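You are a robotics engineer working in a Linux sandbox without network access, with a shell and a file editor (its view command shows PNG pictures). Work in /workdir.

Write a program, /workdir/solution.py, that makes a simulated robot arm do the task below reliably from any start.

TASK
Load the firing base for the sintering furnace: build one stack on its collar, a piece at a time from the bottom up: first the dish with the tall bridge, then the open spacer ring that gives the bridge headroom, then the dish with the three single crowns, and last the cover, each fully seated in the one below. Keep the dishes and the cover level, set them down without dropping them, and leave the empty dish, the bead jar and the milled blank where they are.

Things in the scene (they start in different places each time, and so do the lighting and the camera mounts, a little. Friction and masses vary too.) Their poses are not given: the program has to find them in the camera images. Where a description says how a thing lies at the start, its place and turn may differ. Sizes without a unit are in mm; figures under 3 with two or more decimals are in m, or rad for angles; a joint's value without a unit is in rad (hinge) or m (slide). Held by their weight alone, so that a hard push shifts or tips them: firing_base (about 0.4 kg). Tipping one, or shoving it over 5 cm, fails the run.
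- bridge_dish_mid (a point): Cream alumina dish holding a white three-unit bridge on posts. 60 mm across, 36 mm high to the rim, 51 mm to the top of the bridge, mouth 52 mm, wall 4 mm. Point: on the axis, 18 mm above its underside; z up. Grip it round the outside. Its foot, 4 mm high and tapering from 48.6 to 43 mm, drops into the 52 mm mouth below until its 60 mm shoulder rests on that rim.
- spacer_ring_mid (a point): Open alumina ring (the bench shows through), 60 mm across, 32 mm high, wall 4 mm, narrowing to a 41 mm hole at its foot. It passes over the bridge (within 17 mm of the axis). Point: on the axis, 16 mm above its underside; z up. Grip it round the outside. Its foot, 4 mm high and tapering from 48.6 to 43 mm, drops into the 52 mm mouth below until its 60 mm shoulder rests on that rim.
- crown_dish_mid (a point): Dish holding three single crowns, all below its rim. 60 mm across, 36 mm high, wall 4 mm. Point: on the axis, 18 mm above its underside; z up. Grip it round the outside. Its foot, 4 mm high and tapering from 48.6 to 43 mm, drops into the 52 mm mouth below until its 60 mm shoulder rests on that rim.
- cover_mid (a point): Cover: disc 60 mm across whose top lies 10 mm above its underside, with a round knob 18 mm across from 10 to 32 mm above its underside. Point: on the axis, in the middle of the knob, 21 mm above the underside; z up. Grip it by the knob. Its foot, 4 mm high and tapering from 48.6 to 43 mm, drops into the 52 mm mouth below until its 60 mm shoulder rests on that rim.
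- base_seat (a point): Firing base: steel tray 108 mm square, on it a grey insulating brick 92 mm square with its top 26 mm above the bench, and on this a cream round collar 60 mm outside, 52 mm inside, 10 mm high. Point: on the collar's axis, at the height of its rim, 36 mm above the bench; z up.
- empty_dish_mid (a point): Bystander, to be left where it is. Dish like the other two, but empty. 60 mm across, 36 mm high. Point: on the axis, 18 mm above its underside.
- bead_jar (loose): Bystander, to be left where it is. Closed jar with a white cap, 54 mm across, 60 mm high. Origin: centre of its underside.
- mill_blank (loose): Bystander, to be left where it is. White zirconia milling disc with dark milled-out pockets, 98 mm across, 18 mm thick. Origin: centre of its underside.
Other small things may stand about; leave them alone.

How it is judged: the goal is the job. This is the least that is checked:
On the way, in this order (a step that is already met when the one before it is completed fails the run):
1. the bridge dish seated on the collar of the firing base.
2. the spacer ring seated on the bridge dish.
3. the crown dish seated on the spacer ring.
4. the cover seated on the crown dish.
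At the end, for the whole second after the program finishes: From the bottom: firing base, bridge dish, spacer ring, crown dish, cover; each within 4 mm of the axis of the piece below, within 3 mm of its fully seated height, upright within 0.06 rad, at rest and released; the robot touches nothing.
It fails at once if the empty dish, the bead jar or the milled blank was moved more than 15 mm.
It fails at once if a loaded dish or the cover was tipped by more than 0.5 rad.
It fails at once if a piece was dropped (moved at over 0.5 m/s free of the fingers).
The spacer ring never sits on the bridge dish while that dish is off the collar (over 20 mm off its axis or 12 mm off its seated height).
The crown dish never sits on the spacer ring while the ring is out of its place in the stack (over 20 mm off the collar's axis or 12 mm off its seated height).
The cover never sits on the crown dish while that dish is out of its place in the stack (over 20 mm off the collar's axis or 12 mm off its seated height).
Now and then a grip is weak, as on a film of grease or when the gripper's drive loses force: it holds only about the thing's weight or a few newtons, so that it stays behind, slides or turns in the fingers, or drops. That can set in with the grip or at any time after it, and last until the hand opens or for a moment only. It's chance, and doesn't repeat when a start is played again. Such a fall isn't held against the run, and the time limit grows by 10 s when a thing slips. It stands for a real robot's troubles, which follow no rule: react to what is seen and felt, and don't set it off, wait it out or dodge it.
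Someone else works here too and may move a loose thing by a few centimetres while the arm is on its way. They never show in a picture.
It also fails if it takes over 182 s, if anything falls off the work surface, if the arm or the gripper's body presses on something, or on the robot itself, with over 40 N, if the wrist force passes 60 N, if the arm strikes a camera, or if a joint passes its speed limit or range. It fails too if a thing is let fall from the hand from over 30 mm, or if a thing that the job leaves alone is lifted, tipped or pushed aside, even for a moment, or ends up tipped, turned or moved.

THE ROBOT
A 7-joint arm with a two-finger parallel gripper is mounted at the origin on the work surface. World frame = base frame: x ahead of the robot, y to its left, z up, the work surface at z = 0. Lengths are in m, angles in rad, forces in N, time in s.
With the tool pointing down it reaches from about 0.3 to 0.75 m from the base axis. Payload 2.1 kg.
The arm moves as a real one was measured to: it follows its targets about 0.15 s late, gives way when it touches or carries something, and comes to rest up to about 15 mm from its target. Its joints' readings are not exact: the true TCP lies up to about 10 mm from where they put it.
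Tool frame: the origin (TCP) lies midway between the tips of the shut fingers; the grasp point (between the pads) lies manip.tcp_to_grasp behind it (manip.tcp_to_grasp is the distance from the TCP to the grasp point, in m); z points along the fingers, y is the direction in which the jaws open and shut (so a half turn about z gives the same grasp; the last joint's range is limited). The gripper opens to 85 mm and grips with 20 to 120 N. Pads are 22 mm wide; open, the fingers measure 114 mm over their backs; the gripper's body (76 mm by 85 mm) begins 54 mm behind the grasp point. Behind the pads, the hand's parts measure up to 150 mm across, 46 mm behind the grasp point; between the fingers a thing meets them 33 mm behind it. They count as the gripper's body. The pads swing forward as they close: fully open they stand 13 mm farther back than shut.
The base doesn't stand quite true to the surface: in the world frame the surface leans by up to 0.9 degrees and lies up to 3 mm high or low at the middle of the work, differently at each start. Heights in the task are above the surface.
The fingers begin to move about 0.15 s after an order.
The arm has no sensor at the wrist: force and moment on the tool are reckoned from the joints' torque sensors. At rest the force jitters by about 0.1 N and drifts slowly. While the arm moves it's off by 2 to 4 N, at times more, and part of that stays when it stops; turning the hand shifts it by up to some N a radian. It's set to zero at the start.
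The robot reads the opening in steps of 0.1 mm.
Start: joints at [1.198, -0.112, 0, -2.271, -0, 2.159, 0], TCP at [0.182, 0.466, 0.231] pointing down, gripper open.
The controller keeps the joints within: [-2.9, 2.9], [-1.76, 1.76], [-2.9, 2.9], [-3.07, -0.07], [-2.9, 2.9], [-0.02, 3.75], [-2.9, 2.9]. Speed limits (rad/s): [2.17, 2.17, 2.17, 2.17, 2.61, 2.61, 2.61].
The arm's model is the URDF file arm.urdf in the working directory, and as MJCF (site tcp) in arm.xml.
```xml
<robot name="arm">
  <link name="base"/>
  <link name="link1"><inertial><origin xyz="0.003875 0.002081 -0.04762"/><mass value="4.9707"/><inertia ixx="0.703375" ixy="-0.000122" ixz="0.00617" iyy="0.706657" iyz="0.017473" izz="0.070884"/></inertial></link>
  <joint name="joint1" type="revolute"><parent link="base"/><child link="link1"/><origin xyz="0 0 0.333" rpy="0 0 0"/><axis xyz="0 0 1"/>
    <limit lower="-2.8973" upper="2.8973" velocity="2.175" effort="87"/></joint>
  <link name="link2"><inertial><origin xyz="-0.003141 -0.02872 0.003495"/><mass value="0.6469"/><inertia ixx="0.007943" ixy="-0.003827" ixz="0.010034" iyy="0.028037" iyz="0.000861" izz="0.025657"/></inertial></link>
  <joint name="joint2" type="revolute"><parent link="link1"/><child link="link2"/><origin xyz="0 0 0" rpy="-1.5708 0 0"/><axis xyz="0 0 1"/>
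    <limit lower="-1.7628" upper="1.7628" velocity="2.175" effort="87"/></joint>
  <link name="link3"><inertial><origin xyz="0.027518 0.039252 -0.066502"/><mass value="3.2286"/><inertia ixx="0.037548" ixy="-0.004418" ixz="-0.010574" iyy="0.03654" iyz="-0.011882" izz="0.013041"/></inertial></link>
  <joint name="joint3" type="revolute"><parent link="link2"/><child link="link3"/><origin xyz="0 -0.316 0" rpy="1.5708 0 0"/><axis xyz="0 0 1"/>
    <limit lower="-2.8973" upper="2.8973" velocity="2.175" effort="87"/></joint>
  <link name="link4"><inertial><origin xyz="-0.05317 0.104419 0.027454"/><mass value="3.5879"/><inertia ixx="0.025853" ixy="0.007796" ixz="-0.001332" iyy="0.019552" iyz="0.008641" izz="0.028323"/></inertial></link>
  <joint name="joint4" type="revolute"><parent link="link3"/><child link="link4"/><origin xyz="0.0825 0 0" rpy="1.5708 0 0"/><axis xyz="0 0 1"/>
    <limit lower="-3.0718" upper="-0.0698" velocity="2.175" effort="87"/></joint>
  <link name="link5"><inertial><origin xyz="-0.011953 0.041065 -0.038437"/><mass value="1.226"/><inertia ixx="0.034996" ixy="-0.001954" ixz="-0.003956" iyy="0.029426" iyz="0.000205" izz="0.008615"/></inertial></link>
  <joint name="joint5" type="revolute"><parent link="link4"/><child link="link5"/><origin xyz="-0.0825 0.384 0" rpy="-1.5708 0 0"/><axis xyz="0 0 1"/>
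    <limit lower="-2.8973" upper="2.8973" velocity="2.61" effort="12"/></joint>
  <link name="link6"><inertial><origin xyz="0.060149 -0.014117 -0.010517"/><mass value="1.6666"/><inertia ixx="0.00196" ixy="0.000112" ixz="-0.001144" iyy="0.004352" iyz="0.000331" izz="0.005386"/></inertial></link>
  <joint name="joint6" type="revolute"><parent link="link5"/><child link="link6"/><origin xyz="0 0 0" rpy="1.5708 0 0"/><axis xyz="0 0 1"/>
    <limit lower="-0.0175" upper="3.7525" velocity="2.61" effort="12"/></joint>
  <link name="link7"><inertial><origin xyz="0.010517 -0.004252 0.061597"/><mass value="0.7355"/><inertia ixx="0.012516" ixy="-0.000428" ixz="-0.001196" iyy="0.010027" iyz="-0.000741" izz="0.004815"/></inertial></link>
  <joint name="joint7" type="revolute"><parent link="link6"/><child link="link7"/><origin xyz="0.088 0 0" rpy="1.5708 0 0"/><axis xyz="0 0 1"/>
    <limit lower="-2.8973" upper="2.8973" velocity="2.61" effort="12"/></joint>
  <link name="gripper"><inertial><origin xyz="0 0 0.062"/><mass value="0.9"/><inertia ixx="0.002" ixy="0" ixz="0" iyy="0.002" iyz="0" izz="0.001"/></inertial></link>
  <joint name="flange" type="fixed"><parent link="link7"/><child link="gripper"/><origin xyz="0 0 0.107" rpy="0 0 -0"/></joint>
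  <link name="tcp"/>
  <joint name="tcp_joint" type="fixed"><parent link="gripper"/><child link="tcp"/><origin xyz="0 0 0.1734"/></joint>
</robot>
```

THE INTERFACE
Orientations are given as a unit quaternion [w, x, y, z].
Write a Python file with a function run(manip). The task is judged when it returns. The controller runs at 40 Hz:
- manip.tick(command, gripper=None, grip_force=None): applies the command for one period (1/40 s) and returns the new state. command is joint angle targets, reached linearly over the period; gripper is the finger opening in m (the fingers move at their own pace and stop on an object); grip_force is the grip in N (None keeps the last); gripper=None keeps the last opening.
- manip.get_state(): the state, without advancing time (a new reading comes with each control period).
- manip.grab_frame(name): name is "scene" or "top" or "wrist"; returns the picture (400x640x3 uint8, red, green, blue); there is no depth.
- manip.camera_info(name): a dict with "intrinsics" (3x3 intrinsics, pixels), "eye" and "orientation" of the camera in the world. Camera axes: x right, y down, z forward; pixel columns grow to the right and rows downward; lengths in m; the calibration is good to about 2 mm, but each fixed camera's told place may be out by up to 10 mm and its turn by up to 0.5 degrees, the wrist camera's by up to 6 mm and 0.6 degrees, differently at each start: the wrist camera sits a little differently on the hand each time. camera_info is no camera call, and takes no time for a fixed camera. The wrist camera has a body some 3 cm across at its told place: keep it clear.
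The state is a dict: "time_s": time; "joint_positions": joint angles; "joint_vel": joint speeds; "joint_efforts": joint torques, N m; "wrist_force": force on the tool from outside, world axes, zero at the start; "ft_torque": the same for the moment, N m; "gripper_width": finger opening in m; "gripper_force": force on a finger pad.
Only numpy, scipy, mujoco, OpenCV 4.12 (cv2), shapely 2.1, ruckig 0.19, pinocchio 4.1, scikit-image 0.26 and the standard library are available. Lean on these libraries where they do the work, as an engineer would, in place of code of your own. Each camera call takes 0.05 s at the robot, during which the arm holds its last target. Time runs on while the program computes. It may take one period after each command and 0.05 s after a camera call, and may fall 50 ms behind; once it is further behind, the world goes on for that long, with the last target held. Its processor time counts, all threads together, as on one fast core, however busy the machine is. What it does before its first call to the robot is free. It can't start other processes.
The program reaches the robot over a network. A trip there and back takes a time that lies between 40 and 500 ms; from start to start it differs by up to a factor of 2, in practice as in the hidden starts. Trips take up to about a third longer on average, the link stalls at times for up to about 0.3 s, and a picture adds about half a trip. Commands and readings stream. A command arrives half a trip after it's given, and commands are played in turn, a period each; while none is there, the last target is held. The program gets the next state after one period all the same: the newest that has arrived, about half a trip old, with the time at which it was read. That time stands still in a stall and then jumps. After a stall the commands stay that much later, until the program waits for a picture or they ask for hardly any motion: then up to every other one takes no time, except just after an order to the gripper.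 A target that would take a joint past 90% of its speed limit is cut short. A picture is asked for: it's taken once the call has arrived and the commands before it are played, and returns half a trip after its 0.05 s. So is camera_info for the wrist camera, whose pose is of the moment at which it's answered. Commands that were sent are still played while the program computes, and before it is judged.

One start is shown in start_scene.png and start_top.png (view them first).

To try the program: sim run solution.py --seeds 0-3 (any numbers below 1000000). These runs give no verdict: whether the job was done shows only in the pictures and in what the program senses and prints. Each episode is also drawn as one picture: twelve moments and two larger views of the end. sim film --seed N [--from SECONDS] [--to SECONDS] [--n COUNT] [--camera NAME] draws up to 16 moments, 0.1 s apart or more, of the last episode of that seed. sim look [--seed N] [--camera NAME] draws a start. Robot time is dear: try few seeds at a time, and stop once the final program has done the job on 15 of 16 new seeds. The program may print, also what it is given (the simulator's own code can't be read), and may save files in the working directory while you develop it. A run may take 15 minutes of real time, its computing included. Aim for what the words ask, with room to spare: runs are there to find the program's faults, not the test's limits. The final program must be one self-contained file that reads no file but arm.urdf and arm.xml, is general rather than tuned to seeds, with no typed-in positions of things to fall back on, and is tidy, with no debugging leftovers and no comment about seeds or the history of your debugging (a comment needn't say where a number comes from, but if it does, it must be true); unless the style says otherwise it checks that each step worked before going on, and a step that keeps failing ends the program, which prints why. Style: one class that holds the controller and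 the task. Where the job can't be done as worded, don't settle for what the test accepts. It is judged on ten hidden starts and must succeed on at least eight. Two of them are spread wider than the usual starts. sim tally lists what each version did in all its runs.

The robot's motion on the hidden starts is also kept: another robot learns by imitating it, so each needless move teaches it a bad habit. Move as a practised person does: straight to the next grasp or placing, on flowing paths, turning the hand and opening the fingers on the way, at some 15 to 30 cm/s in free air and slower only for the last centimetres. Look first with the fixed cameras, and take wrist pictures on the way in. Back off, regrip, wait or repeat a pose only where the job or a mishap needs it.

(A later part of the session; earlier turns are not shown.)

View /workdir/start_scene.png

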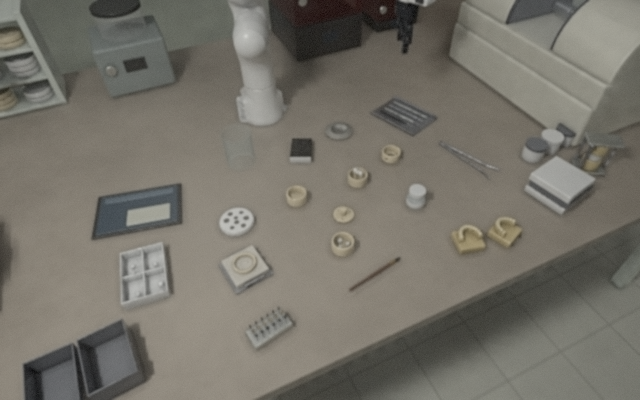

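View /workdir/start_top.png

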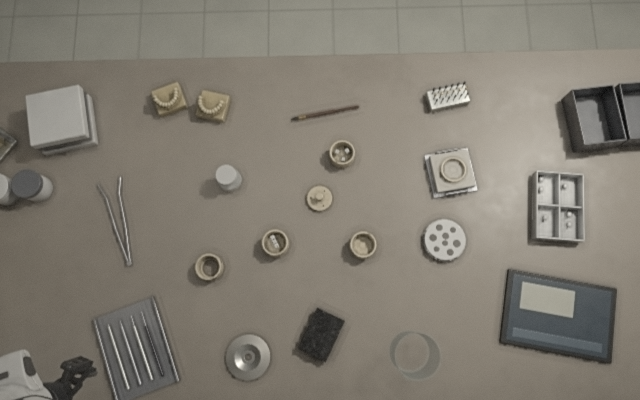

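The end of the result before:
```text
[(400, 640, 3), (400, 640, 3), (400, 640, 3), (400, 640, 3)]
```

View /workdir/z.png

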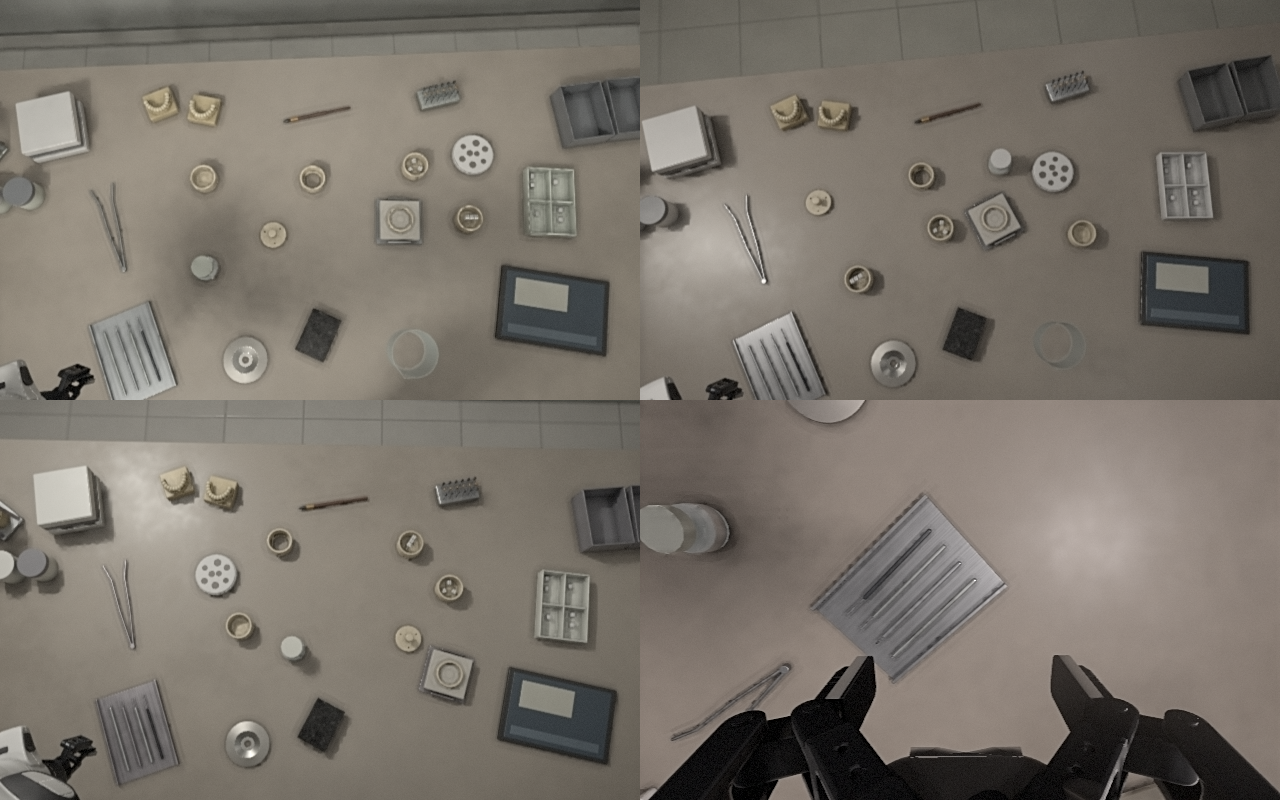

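```bash
cd /workdir; mkdir -p data; cat > probe.py <<'E'
import numpy as np, pickle, time, os
def run(m):
    print(m.tcp_to_grasp); s=m.get_state(); print(s)
    d={}
    for c in ('top','scene','wrist'):
        d[c]=(m.grab_frame(c),m.camera_info(c)); print(c,d[c][1],m.get_state()['time_s'])
    d['s']=s
    pickle.dump(d,open(f'data/start_{time.time():.3f}.pkl','wb'))
E
sim run probe.py --seeds 0-1; ls data pics
```

```text
seed 0: ran (2.3 s)
  peaks (forces smoothed over 0.04 s; joint_speed as a share of its limit): {'wrist_N': 0.03, 'joint_speed': 0.0}
  printed:
    0.0187
    {'time_s': 0.0, 'joint_positions': array([ 1.19799837e+00, -1.12132316e-01,  3.14634595e-06, -2.27233902e+00,
           -1.16171812e-07,  2.15901976e+00,  2.85421894e-06]), 'joint_vel': array([-0.00204931, -0.00074874, -0.00175048, -0.00029897,  0.00078344,
            0.00384479,  0.00051818]), 'joint_efforts': array([ -0.08826153, -26.47955093,  -0.22000358,  22.65227515,
             0.57619757,   2.5198663 ,   0.04793592]), 'wrist_force': array([0., 0., 0.]), 'ft_torque': array([-0.00354998, -0.00229626, -0.00533974]), 'gripper_force': 0.0, 'gripper_width': 0.085344}
    top {'intrinsics': array([[509.1482845 ,   0.        , 327.38958793],
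           [  0.        , 509.1482845 , 209.13105731],
           [  0.        ,   0.        ,   1.        ]]), 'eye': array([ 0.32363703, -0.0063987 ,  1.17757433]), 'orientation': array([ 0.07166277, -0.69985701,  0.70746758, -0.06748512])} 0.2
    scene {'intrinsics': array([[433.94472632,   0.        , 324.42637558],
           [  0.        , 433.94472632, 193.69269018],
           [  0.        ,   0.        ,   1.        ]]), 'eye': array([ 1.32977714, -0.3622211 ,  0.97704603]), 'orientation': array([-0.31745725,  0.77942323,  0.50301755, -0.19670709])} 0.475
    wrist {'intrinsics': array([[295.38246537,   0.        , 319.99973284],
           [  0.        , 295.38246537, 201.52107665],
           [  0.        ,   0.        ,   1.        ]]), 'eye': array([0.15962693, 0.39784742, 0.37268808]), 'orientation': array([0.02579404, 0.18369232, 0.97312793, 0.13643248])} 0.925
seed 1: ran (2.41 s)
  peaks (forces smoothed over 0.04 s; joint_speed as a share of its limit): {'wrist_N': 0.03, 'joint_speed': 0.0}
  printed:
    0.0187
    {'time_s': 0.0, 'joint_positions': array([ 1.19800045e+00, -1.12124664e-01,  4.78492581e-07, -2.27233368e+00,
            3.93777580e-07,  2.15902211e+00, -7.87188777e-07]), 'joint_vel': array([-0.00166022,  0.00026927,  0.00229435,  0.00190072,  0.00121239,
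            0.00158469,  0.00077907]), 'joint_efforts': array([ -0.31498422, -26.14864777,  -0.46295103,  22.76850636,
             0.58308936,   2.54900494,   0.04887802]), 'wrist_force': array([0., 0., 0.]), 'ft_torque': array([ 0.00526931, -0.01205593,  0.00356687]), 'gripper_force': 0.0, 'gripper_width': 0.085344}
    top {'intrinsics': array([[509.1482845 ,   0.        , 327.38958793],
           [  0.        , 509.1482845 , 209.13105731],
           [  0.        ,   0.        ,   1.        ]]), 'eye': array([0.3157168 , 0.01649742, 1.19555858]), 'orientation': array([ 0.07058332, -0.68880032,  0.71848781, -0.06593467])} 0.225
    scene {'intrinsics': array([[433.94472632,   0.        , 324.42637558],
           [  0.        , 433.94472632, 193.69269018],
           [  0.        ,   0.        ,   1.        ]]), 'eye': array([ 1.34559241, -0.37353183,  0.92568015]), 'orientation': array([-0.32905914,  0.78161469,  0.48908494, -0.20394725])} 0.5333
    wrist {'intrinsics': array([[295.38246537,   0.        , 319.99973284],
           [  0.        , 295.38246537, 201.52107665],
           [  0.        ,   0.        ,   1.        ]]), 'eye': array([0.15963223, 0.39784712, 0.37268005]), 'orientation': array([0.02579385, 0.18369232, 0.97312804, 0.13643179])} 1.025
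2 run
data:
start_1799222268.076.pkl
start_1799222268.791.pkl

pics:
look_1.png
look_2.png
look_3.png
look_4.png
```

```bash
cd /workdir; cat > t1.py <<'E'
import pickle,glob,numpy as np,mujoco
from scipy.spatial.transform import Rotation as R
np.set_printoptions(precision=5,suppress=True)
m=mujoco.MjModel.from_xml_path('arm.xml');d=mujoco.MjData(m)
for f in sorted(glob.glob('data/start*')):
    D=pickle.load(open(f,'rb'))
    d.qpos[:]=D['s']['joint_positions'];mujoco.mj_kinematics(m,d)
    p=d.site_xpos[0];Rt=d.site_xmat[0].reshape(3,3)
    ci=D['wrist'][1];Rc=R.from_quat(np.roll(ci['orientation'],-1)).as_matrix()
    print(p,Rt,Rt.T@(ci['eye']-p),Rt.T@Rc,sep='\n')
E
python t1.py; sim tally; ls /workdir/pics; python -V
```

```text
[0.18187 0.46506 0.23087]
[[ 0.36422  0.93131 -0.00044]
 [ 0.93131 -0.36422 -0.0011 ]
 [-0.00119 -0.00001 -1.     ]]
[-0.07086  0.00377 -0.14173]
[[ 0.00036  0.96111  0.27615]
 [-1.       0.00032  0.00018]
 [ 0.00009 -0.27615  0.96112]]
[0.18187 0.46506 0.23087]
[[ 0.36422  0.93131 -0.00044]
 [ 0.93131 -0.36422 -0.0011 ]
 [-0.00119 -0.00001 -1.     ]]
[-0.07086  0.00376 -0.14174]
[[ 0.00035  0.96111  0.27615]
 [-1.       0.00032  0.00018]
 [ 0.00009 -0.27615  0.96111]]
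version 1, probe.py: 2 runs, on seeds 0-1; peak wrist force 0 N, highest fall 0 mm, largest shift of a thing to be left alone 0 mm
The program as it stands hasn't run.
look_1.png
look_2.png
look_3.png
look_4.png
Python 3.13.15
```

```bash
cd /workdir; for s in 2 3 4; do sim look --seed $s --camera wrist; done; python -c "
import cv2,numpy as np
a=[cv2.imread(f'pics/look_{i}.png') for i in (4,5,6,7)]
g=lambda x:(255*(x/255.)**0.6).astype('uint8')
r=[np.vstack([cv2.resize(g(x[235:335,a0:a0+100]),None,fx=4,fy=4,interpolation=cv2.INTER_NEAREST) for a0 in (160,395)]) for x in a]
cv2.imwrite('z.png',np.hstack(r))"
```

View /workdir/z.png

```text
picture: /workdir/pics/look_5.png
picture: /workdir/pics/look_6.png
picture: /workdir/pics/look_7.png
```

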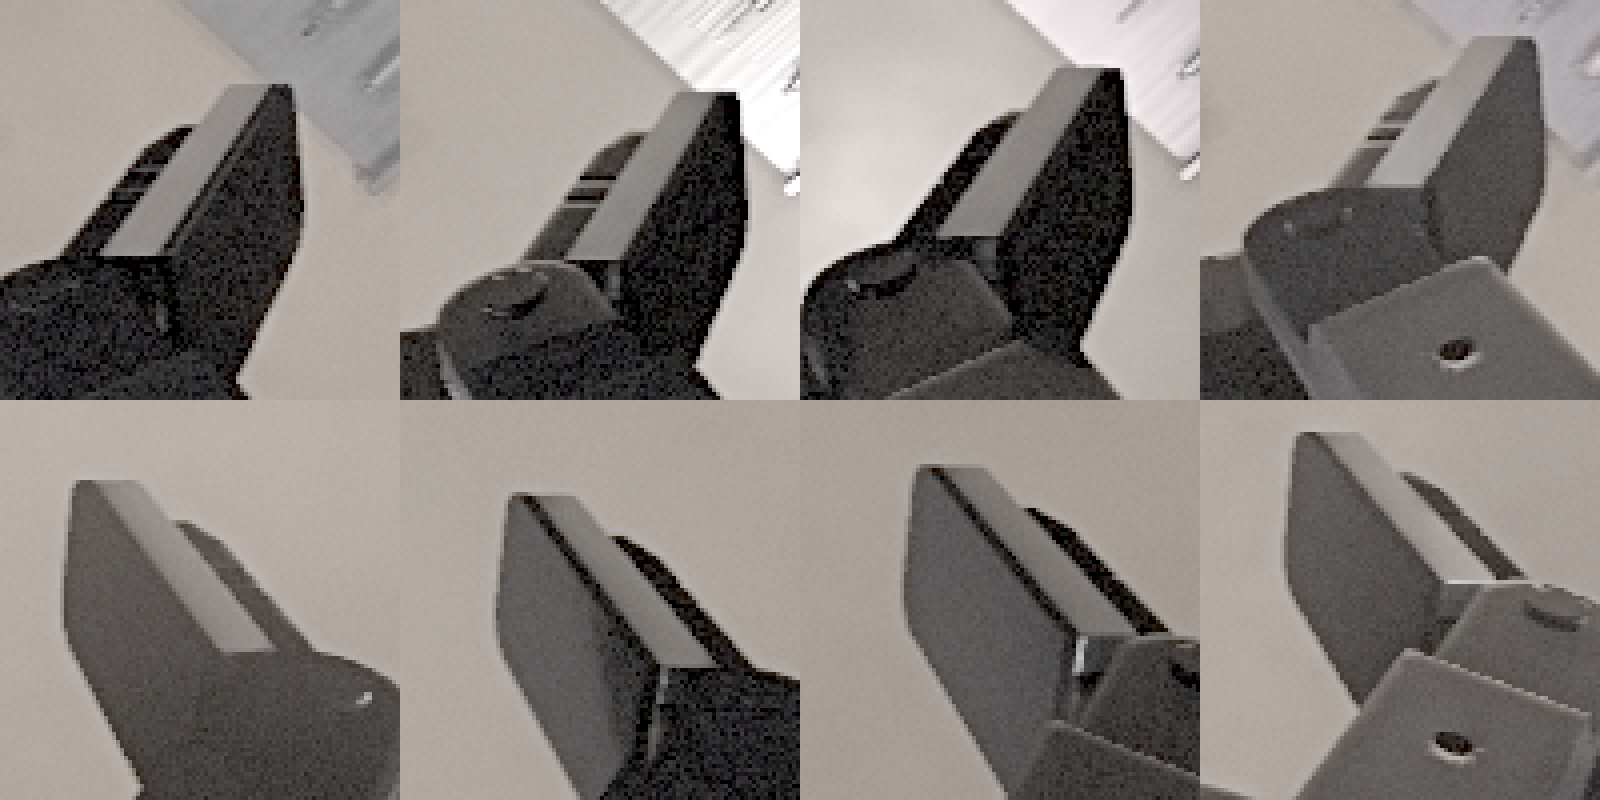

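```bash
cd /workdir; mkdir -p looks; time (for s in $(seq 0 47); do p=$(sim look --seed $s --camera top | awk '{print $2}'); mv $p looks/top_$s.png; done); python -c "
import cv2,numpy as np
a=[cv2.imread(f'looks/top_{i}.png')[90:330,130:530] for i in range(4,20)]
cv2.imwrite('z.png',np.vstack([np.hstack(a[i:i+4]) for i in range(0,16,4)]))"
```

View /workdir/z.png

```text

real	2m23.390s
user	0m1.727s
sys	0m0.455s
```

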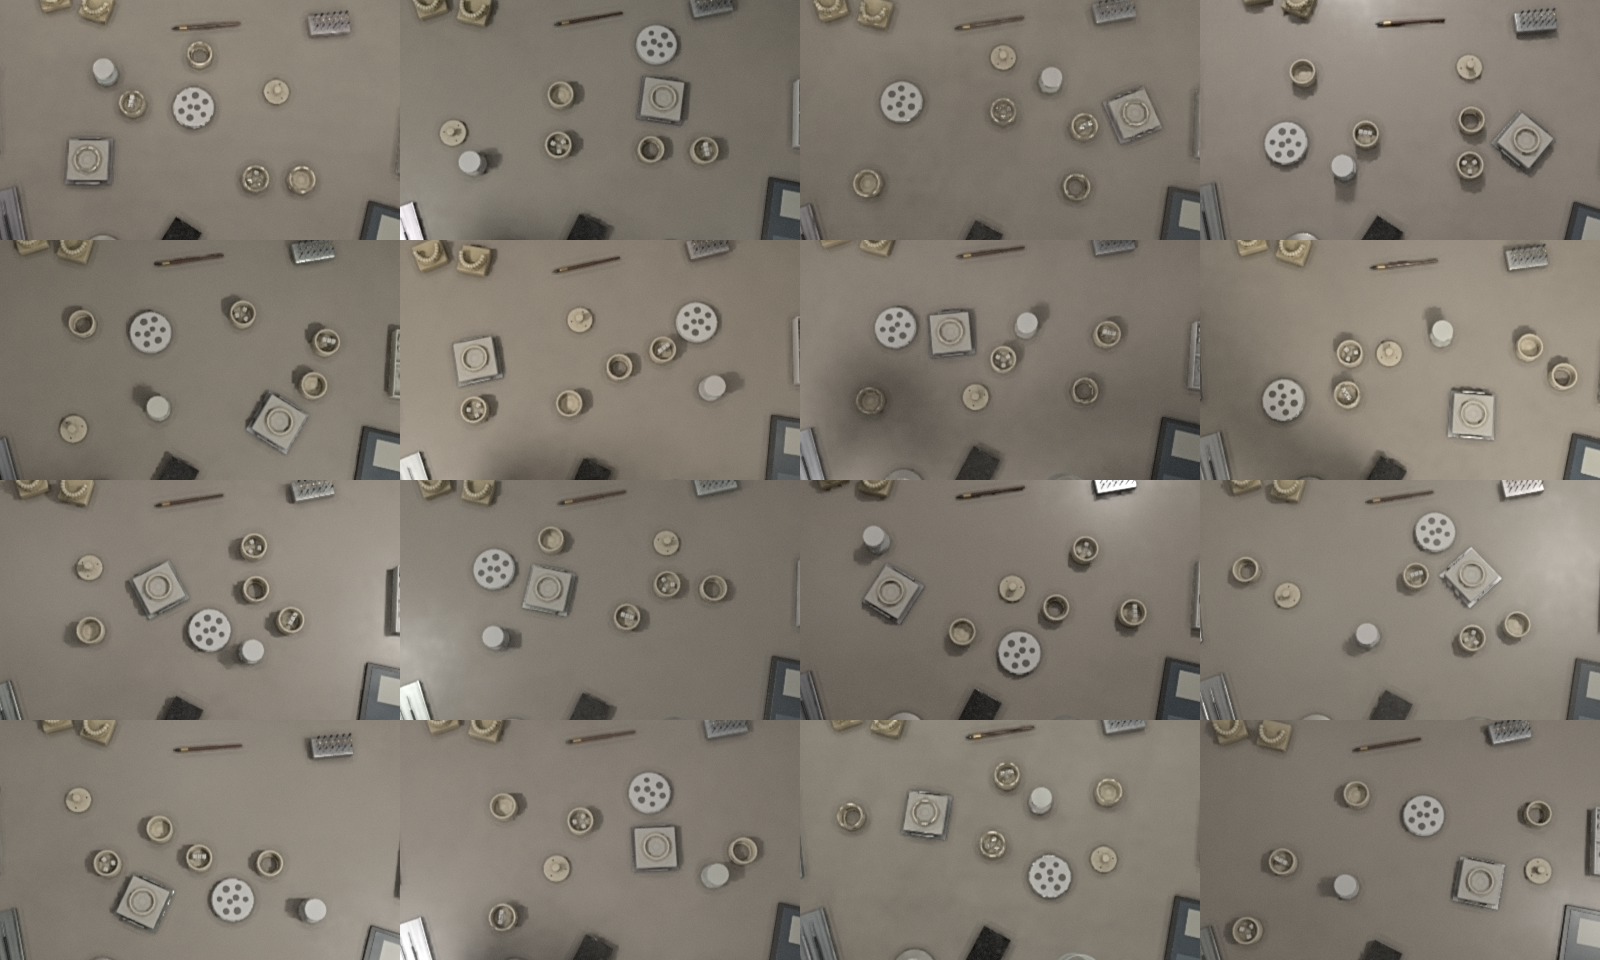

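```bash
cd /workdir; cat > v0.py <<'E'
import pickle,glob,numpy as np,cv2
from scipy.spatial.transform import Rotation as R
D=pickle.load(open(sorted(glob.glob('data/start*'))[0],'rb'));ci=D['top'][1]
K=ci['intrinsics'];Rc=R.from_quat(np.roll(ci['orientation'],-1)).as_matrix();eye=ci['eye']
def rect(im,z=.034,s=.002):
    X,Y=np.meshgrid(np.arange(.8,.25,-s),np.arange(.44,-.44,-s),indexing='ij')
    P=(np.stack([X,Y,0*X+z],-1)-eye)@Rc@K.T
    return cv2.remap(im.astype('f'),(P[...,0]/P[...,2]).astype('f'),(P[...,1]/P[...,2]).astype('f'),cv2.INTER_CUBIC)
if __name__=='__main__':
  rows=[]
  for i in (4,6,10,11,18,14,2,3):
    im=rect(cv2.imread(f'looks/top_{i}.png')[...,::-1])
    L=np.log(cv2.GaussianBlur(im,(0,0),.7).clip(0)+5);y=L[...,1]*.5+L[...,0]*.5-L[...,2]; y2=L[...,1]-L[...,2]
    f=lambda a:cv2.cvtColor(((a-np.median(a))*900+80).clip(0,255).astype('uint8'),cv2.COLOR_GRAY2BGR)
    rows.append(np.hstack([im[...,::-1].clip(0,255).astype('uint8'),f(y2)]))
  cv2.imwrite('z.png',np.hstack([np.vstack(rows[:4]),np.vstack(rows[4:])]))
E
python v0.py
```

View /workdir/z.png

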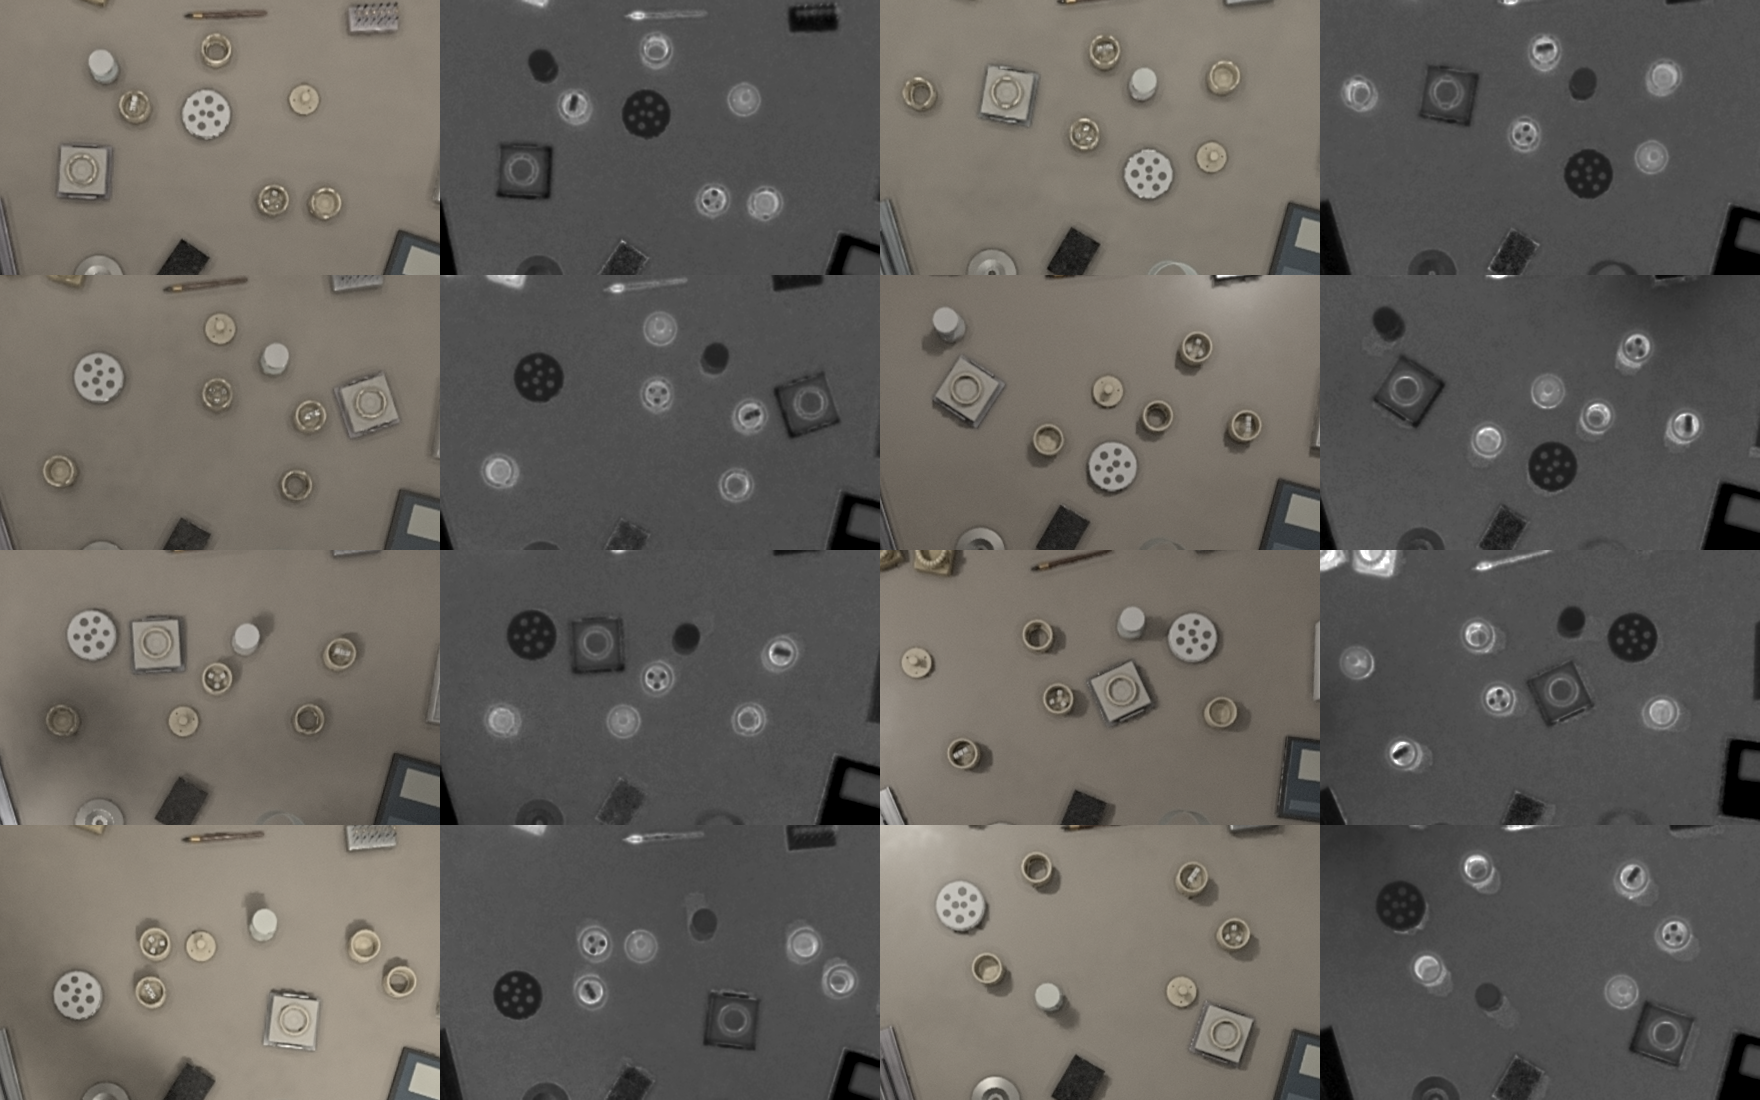

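```bash
cd /workdir; cat > v1.py <<'E'
from v0 import *
from scipy import ndimage as ni
S=.002
def ring(a,b,sec=None):
    n=int(b/S)+2;y,x=np.mgrid[-n:n+1,-n:n+1];r=np.hypot(x,y)*S
    k=np.clip((r-a)/S+.5,0,1)*np.clip((b-r)/S+.5,0,1) if a>0 else np.clip((b-r)/S+.5,0,1)
    if sec is not None: k=k*(np.cos(np.arctan2(y,x)-sec)>np.cos(np.pi/8))
    return (k/k.sum()).astype('f')
F=lambda a,k:cv2.filter2D(a,-1,k)
def detect(im0):
    im=rect(im0);L=np.log(im.clip(0)+5);y=L[...,1]-L[...,2];y-=np.median(y);l=L[...,1]
    secs=np.arange(8)*np.pi/4
    e=np.sort([F(l,ring(.025,.029,s)[...])-F(l,ring(.031,.035,s)) for s in secs],0)
    edge=e[:5].mean(0)
    yel=F(y,ring(.018,.030))-F(y,ring(.040,.048))
    sc=np.sqrt(edge.clip(0)*yel.clip(0))
    pk=np.argwhere((sc==ni.maximum_filter(sc,29))&(sc>.01));pk=pk[np.argsort(-sc[tuple(pk.T)])][:9]
    return im,y,l,[(p,sc[tuple(p)],edge[tuple(p)],yel[tuple(p)]) for p in pk]
if __name__=='__main__':
  rows=[]
  for i in range(48):
    im,y,l,c=detect(cv2.imread(f'looks/top_{i}.png')[...,::-1])
    print(i,' '.join('%.3f'%s[1] for s in c))
    r=[]
    for p,*_ in (c+c)[:7]:
        a=cv2.getRectSubPix(im.clip(0,255).astype('uint8'),(40,40),(float(p[1]),float(p[0])))
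        r.append(cv2.resize(a[...,::-1],None,fx=2,fy=2,interpolation=cv2.INTER_CUBIC))
    rows.append(np.hstack(r))
  cv2.imwrite('z.png',np.hstack([np.vstack(rows[i:i+16]) for i in (0,16,32)]))
E
python v1.py
```

View /workdir/z.png

```text
0 0.121 0.104 0.102 0.094 0.083 0.077 0.054 0.026 0.017
1 0.124 0.110 0.105 0.105 0.104 0.098 0.091 0.041 0.022
2 0.134 0.121 0.118 0.115 0.114 0.113 0.104 0.075 0.064
3 0.121 0.120 0.104 0.093 0.087 0.086 0.064 0.028 0.025
4 0.121 0.115 0.106 0.096 0.093 0.060 0.053 0.033 0.030
5 0.123 0.119 0.113 0.112 0.111 0.110 0.064 0.021 0.021
6 0.114 0.108 0.102 0.099 0.097 0.088 0.046 0.040 0.015
7 0.112 0.108 0.106 0.104 0.094 0.059 0.055 0.020 0.020
8 0.130 0.115 0.114 0.104 0.099 0.093 0.065 0.023 0.016
9 0.118 0.117 0.109 0.107 0.097 0.081 0.060 0.049 0.015
10 0.117 0.117 0.115 0.113 0.104 0.091 0.058 0.055 0.023
11 0.113 0.112 0.111 0.103 0.101 0.100 0.054 0.051 0.025
12 0.113 0.107 0.106 0.105 0.102 0.076 0.052 0.021 0.019
13 0.111 0.111 0.101 0.099 0.098 0.096 0.047 0.021 0.016
14 0.120 0.115 0.114 0.111 0.110 0.082 0.049 0.041 0.024
15 0.104 0.098 0.087 0.087 0.078 0.074 0.019 0.017 0.016
16 0.119 0.117 0.117 0.116 0.109 0.060 0.036 0.025 0.013
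17 0.109 0.106 0.104 0.099 0.096 0.095 0.054 0.014 0.014
18 0.117 0.108 0.106 0.106 0.099 0.088 0.043 0.029 0.015
19 0.109 0.107 0.105 0.105 0.098 0.047 0.043 0.037 0.024
20 0.122 0.115 0.102 0.096 0.095 0.093 0.060 0.020 0.019
21 0.119 0.109 0.104 0.085 0.084 0.063 0.062 0.049 0.033
22 0.118 0.112 0.108 0.096 0.086 0.086 0.044 0.023 0.015
23 0.122 0.114 0.114 0.102 0.102 0.098 0.043 0.042 0.026
24 0.128 0.125 0.111 0.109 0.108 0.106 0.054 0.017 0.016
25 0.106 0.096 0.093 0.089 0.086 0.086 0.050 0.032 0.025
26 0.118 0.113 0.112 0.111 0.111 0.098 0.053 0.018 0.016
27 0.126 0.111 0.110 0.104 0.103 0.099 0.060 0.035 0.025
28 0.130 0.126 0.116 0.110 0.110 0.108 0.098 0.059 0.038
29 0.119 0.109 0.105 0.097 0.093 0.074 0.058 0.014 0.012
30 0.120 0.114 0.109 0.096 0.089 0.066 0.060 0.024 0.012
31 0.119 0.116 0.112 0.110 0.109 0.102 0.077 0.058 0.043
32 0.121 0.113 0.111 0.109 0.096 0.088 0.046 0.033 0.028
33 0.113 0.102 0.100 0.097 0.095 0.091 0.047 0.032 0.014
34 0.104 0.101 0.097 0.096 0.096 0.094 0.029 0.020 0.015
35 0.108 0.098 0.094 0.091 0.086 0.069 0.056 0.048 0.031
36 0.113 0.107 0.106 0.104 0.093 0.092 0.055 0.041 0.018
37 0.120 0.119 0.117 0.114 0.103 0.099 0.094 0.063 0.017
38 0.106 0.105 0.099 0.096 0.086 0.082 0.046 0.022 0.019
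39 0.120 0.115 0.110 0.108 0.103 0.063 0.044 0.024 0.019
40 0.115 0.111 0.108 0.105 0.105 0.103 0.043 0.041 0.013
41 0.100 0.092 0.086 0.073 0.069 0.068 0.026 0.013 0.010
42 0.109 0.108 0.106 0.103 0.100 0.087 0.040 0.036 0.020
43 0.119 0.116 0.108 0.101 0.096 0.085 0.054 0.021 0.021
44 0.129 0.123 0.109 0.105 0.093 0.082 0.061 0.050 0.020
45 0.151 0.122 0.110 0.108 0.105 0.099 0.051 0.023 0.020
46 0.111 0.102 0.094 0.089 0.088 0.087 0.052 0.021 0.020
47 0.119 0.116 0.115 0.091 0.091 0.088 0.042 0.018 0.018
```

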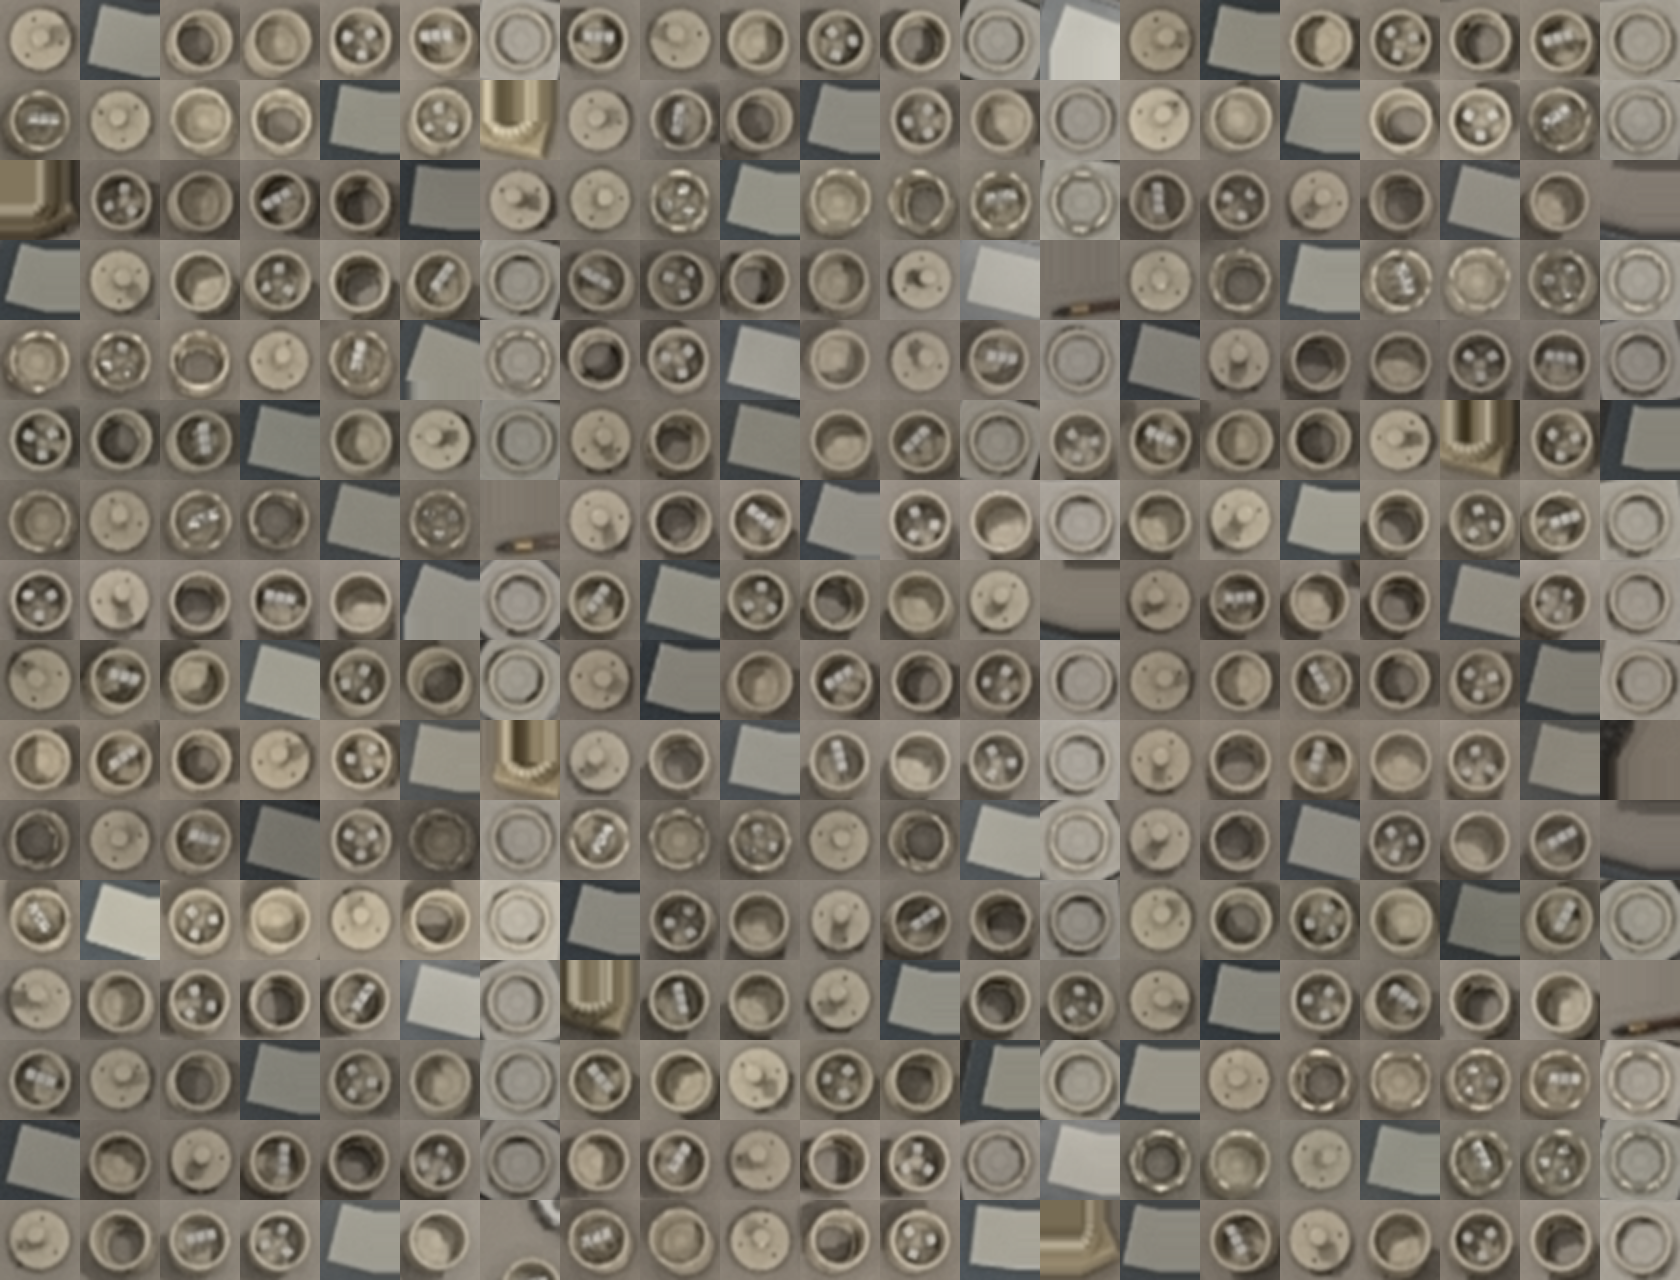

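```bash
cd /workdir; cat > v1.py <<'E'
from v0 import *
from scipy import ndimage as ni
import matplotlib
E
cat > v1.py <<'E'
from v0 import *
from scipy import ndimage as ni
import time
S=.002
def ring(a,b,sec=None):
    n=int(b/S)+2;y,x=np.mgrid[-n:n+1,-n:n+1];r=np.hypot(x,y)*S
    k=np.clip((r-a)/S+.5,0,1)*np.clip((b-r)/S+.5,0,1) if a>0 else np.clip((b-r)/S+.5,0,1)
    if sec is not None: k=k*(np.cos(np.arctan2(y,x)-sec)>np.cos(np.pi/8))
    return (k/k.sum()).astype('f')
F=lambda a,k:cv2.filter2D(a,-1,k)
def peaks(sc,n):
    pk=np.argwhere((sc==ni.maximum_filter(sc,29))&(sc>.001));return pk[np.argsort(-sc[tuple(pk.T)])][:n]
def detect(im0):
    im=rect(im0);L=np.log(im.clip(0)+5);y=L[...,1]-L[...,2];y-=np.median(y);l=L[...,1]
    secs=np.arange(8)*np.pi/4
    e=np.sort([F(l,ring(.025,.029,s))-F(l,ring(.031,.035,s)) for s in secs],0)
    edge=e[:3].mean(0)
    ys=np.sort([F(y,ring(.020,.030,s))-F(y,ring(.040,.046,s)).clip(0) for s in secs],0)[:4].mean(0)
    sc=np.sqrt(edge.clip(0)*ys.clip(0))
    ridge=np.sort([F(y,ring(.022,.032,s))-F(y,ring(.036,.044,s)) for s in secs],0)[:4].mean(0)
    brick=np.sort([F(l,ring(.036,.043,s)) for s in secs],0)[0]-ni.median_filter(l[::8,::8],15).repeat(8,0).repeat(8,1)[:275,:440]
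    cs=np.sqrt(ridge.clip(0)*brick.clip(0))
    white=(-y).clip(0)
    bl=np.min([F(-y,ring(.038,.046,s)) for s in secs],0).clip(0)*F(-y,ring(0,.03)).clip(0)*np.sign(brick.clip(0))
    return im,y,l,sc,cs
out=[];rows=[]
for i in range(48):
    im,y,l,sc,cs=detect(cv2.imread(f'looks/top_{i}.png')[...,::-1])
    P=peaks(sc,7);C=peaks(cs,2)
    print(i,np.round(sc[tuple(P.T)],3),np.round(cs[tuple(C.T)],3))
    for p in P[:5]:
        w=np.array([.8-p[0]*S,.44-p[1]*S]);sh=-(eye[:2]-w)*0.028/1.15/S
        c=lambda a,o=(0,0):cv2.getRectSubPix(a,(41,41),(float(p[1]+o[1]),float(p[0]+o[0])))
        yy,xx=np.mgrid[-20:21,-20:21];r=np.hypot(xx,yy)*S
        Y=cv2.GaussianBlur(c(y),(0,0),.8);Lm=c(l);rim=Lm[(r>.025)&(r<.029)].mean()
        yin=np.percentile(Y[r<.023],80)
        wt=(yin-Y-.05).clip(0)*(r<.022)
        ev=np.linalg.eigvalsh(np.cov([xx.ravel(),yy.ravel()],aweights=wt.ravel()+1e-9))
        out.append([Y[r<.02].min(),np.sqrt(ev[0]/ev[1]),np.percentile(Lm[(r>.015)&(r<.024)],40)-rim,c(l,sh)[r<.014].mean()-rim,c(y,sh)[r<.014].mean(),*w])
        rows.append(c(im.clip(0,255).astype('uint8'))[...,::-1])
out=np.array(out);print(out[:,-2:].min(0),out[:,-2:].max(0))
pl=[]
for a,b in((0,1),(2,0),(3,4)):
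    cv=np.full((900,640,3),255,'uint8');u=out[:,a];v=out[:,b];print(a,u.min(),u.max(),b,v.min(),v.max())
    for x,y,t in zip((u-u.min())/np.ptp(u)*590,(v-v.min())/np.ptp(v)*850,rows): cv[850-int(y):850-int(y)+33,int(x):int(x)+33]=t[4:-4,4:-4]
    cv[:,-2:]=0;pl.append(cv)
cv2.imwrite('z.png',np.hstack(pl))
E
python v1.py
```

View /workdir/z.png

```text
0 [0.11  0.085 0.076 0.051 0.05  0.024 0.001] [0.07  0.039]
1 [0.106 0.096 0.087 0.084 0.084 0.061 0.006] [0.064 0.056]
2 [0.099 0.098 0.09  0.082 0.082 0.077 0.029] [0.081 0.054]
3 [0.109 0.077 0.07  0.063 0.044 0.033 0.002] [0.072 0.032]
4 [0.11  0.1   0.087 0.08  0.079 0.023 0.001] [0.073 0.059]
5 [0.107 0.101 0.093 0.092 0.088 0.035 0.002] [0.081 0.044]
6 [0.1   0.095 0.092 0.088 0.07  0.011 0.01 ] [0.07  0.043]
7 [0.098 0.085 0.079 0.075 0.06  0.024 0.001] [0.078 0.045]
8 [0.118 0.094 0.091 0.074 0.071 0.023 0.001] [0.078 0.05 ]
9 [0.099 0.093 0.091 0.081 0.075 0.034 0.015] [0.08  0.058]
10 [0.109 0.101 0.098 0.089 0.08  0.023 0.002] [0.068 0.042]
11 [0.093 0.092 0.09  0.084 0.076 0.019 0.011] [0.069 0.067]
12 [0.099 0.084 0.078 0.074 0.072 0.025 0.002] [0.07  0.045]
13 [0.101 0.088 0.083 0.079 0.074 0.017 0.001] [0.07  0.044]
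14 [0.105 0.095 0.076 0.075 0.038 0.019 0.003] [0.073 0.055]
15 [0.097 0.075 0.069 0.068 0.053 0.002 0.001] [0.051 0.042]
16 [0.106 0.102 0.1   0.093 0.081 0.031 0.002] [0.073 0.052]
17 [0.102 0.087 0.087 0.079 0.075 0.026 0.002] [0.066 0.04 ]
18 [0.108 0.091 0.087 0.068 0.061 0.016] [0.071 0.043]
19 [0.093 0.089 0.084 0.072 0.066 0.009 0.001] [0.072 0.053]
20 [0.097 0.095 0.086 0.082 0.081 0.032 0.001] [0.069 0.044]
21 [0.11  0.078 0.066 0.06  0.034 0.032 0.002] [0.082 0.053]
22 [0.109 0.088 0.087 0.067 0.05  0.012 0.002] [0.071 0.043]
23 [0.097 0.091 0.089 0.07  0.067 0.01  0.001] [0.071 0.03 ]
24 [0.119 0.095 0.089 0.087 0.087 0.017 0.001] [0.068 0.054]
25 [0.093 0.07  0.07  0.067 0.065 0.018 0.002] [0.073 0.034]
26 [0.103 0.099 0.098 0.097 0.09  0.029 0.001] [0.067 0.039]
27 [0.091 0.091 0.079 0.071 0.063 0.029 0.003] [0.077 0.053]
28 [0.099 0.098 0.095 0.083 0.079 0.075 0.025] [0.07  0.037]
29 [0.1   0.085 0.071 0.069 0.066 0.023 0.002] [0.07  0.044]
30 [0.098 0.097 0.097 0.059 0.048 0.04  0.001] [0.06  0.038]
31 [0.106 0.103 0.096 0.094 0.085 0.044 0.031] [0.08  0.054]
32 [0.107 0.095 0.079 0.065 0.057 0.015 0.004] [0.074 0.055]
33 [0.102 0.09  0.073 0.069 0.068 0.026] [0.053 0.042]
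34 [0.09  0.089 0.087 0.077 0.074 0.005 0.001] [0.068 0.051]
35 [0.098 0.078 0.076 0.068 0.052 0.028 0.008] [0.053 0.041]
36 [0.097 0.085 0.075 0.075 0.071 0.019 0.002] [0.072 0.038]
37 [0.104 0.102 0.097 0.087 0.078 0.063 0.032] [0.072 0.046]
38 [0.095 0.089 0.069 0.057 0.051 0.018 0.002] [0.071 0.049]
39 [0.107 0.084 0.071 0.068 0.032 0.011 0.002] [0.075 0.057]
40 [0.102 0.095 0.092 0.086 0.082 0.014 0.002] [0.08  0.054]
41 [0.093 0.063 0.06  0.045 0.038 0.002] [0.054 0.045]
42 [0.098 0.088 0.087 0.074 0.066 0.011 0.002] [0.066 0.043]
43 [0.11  0.093 0.085 0.07  0.059 0.02  0.002] [0.08  0.055]
44 [0.118 0.084 0.084 0.051 0.041 0.014 0.002] [0.068 0.049]
45 [0.114 0.09  0.088 0.085 0.079 0.02  0.001] [0.067 0.044]
46 [0.089 0.083 0.072 0.07  0.061 0.019] [0.072 0.046]
47 [0.106 0.089 0.06  0.057 0.043 0.01  0.001] [0.067 0.041]
[ 0.35  -0.374] [0.8   0.432]
0 -0.04751306772232056 0.06781778484582901 1 0.2610480363063908 1.0
2 -0.7307586669921875 0.07602977752685547 0 -0.04751306772232056 0.06781778484582901
3 -0.6673264503479004 0.027193546295166016 4 -0.012778464704751968 0.17338775098323822
```

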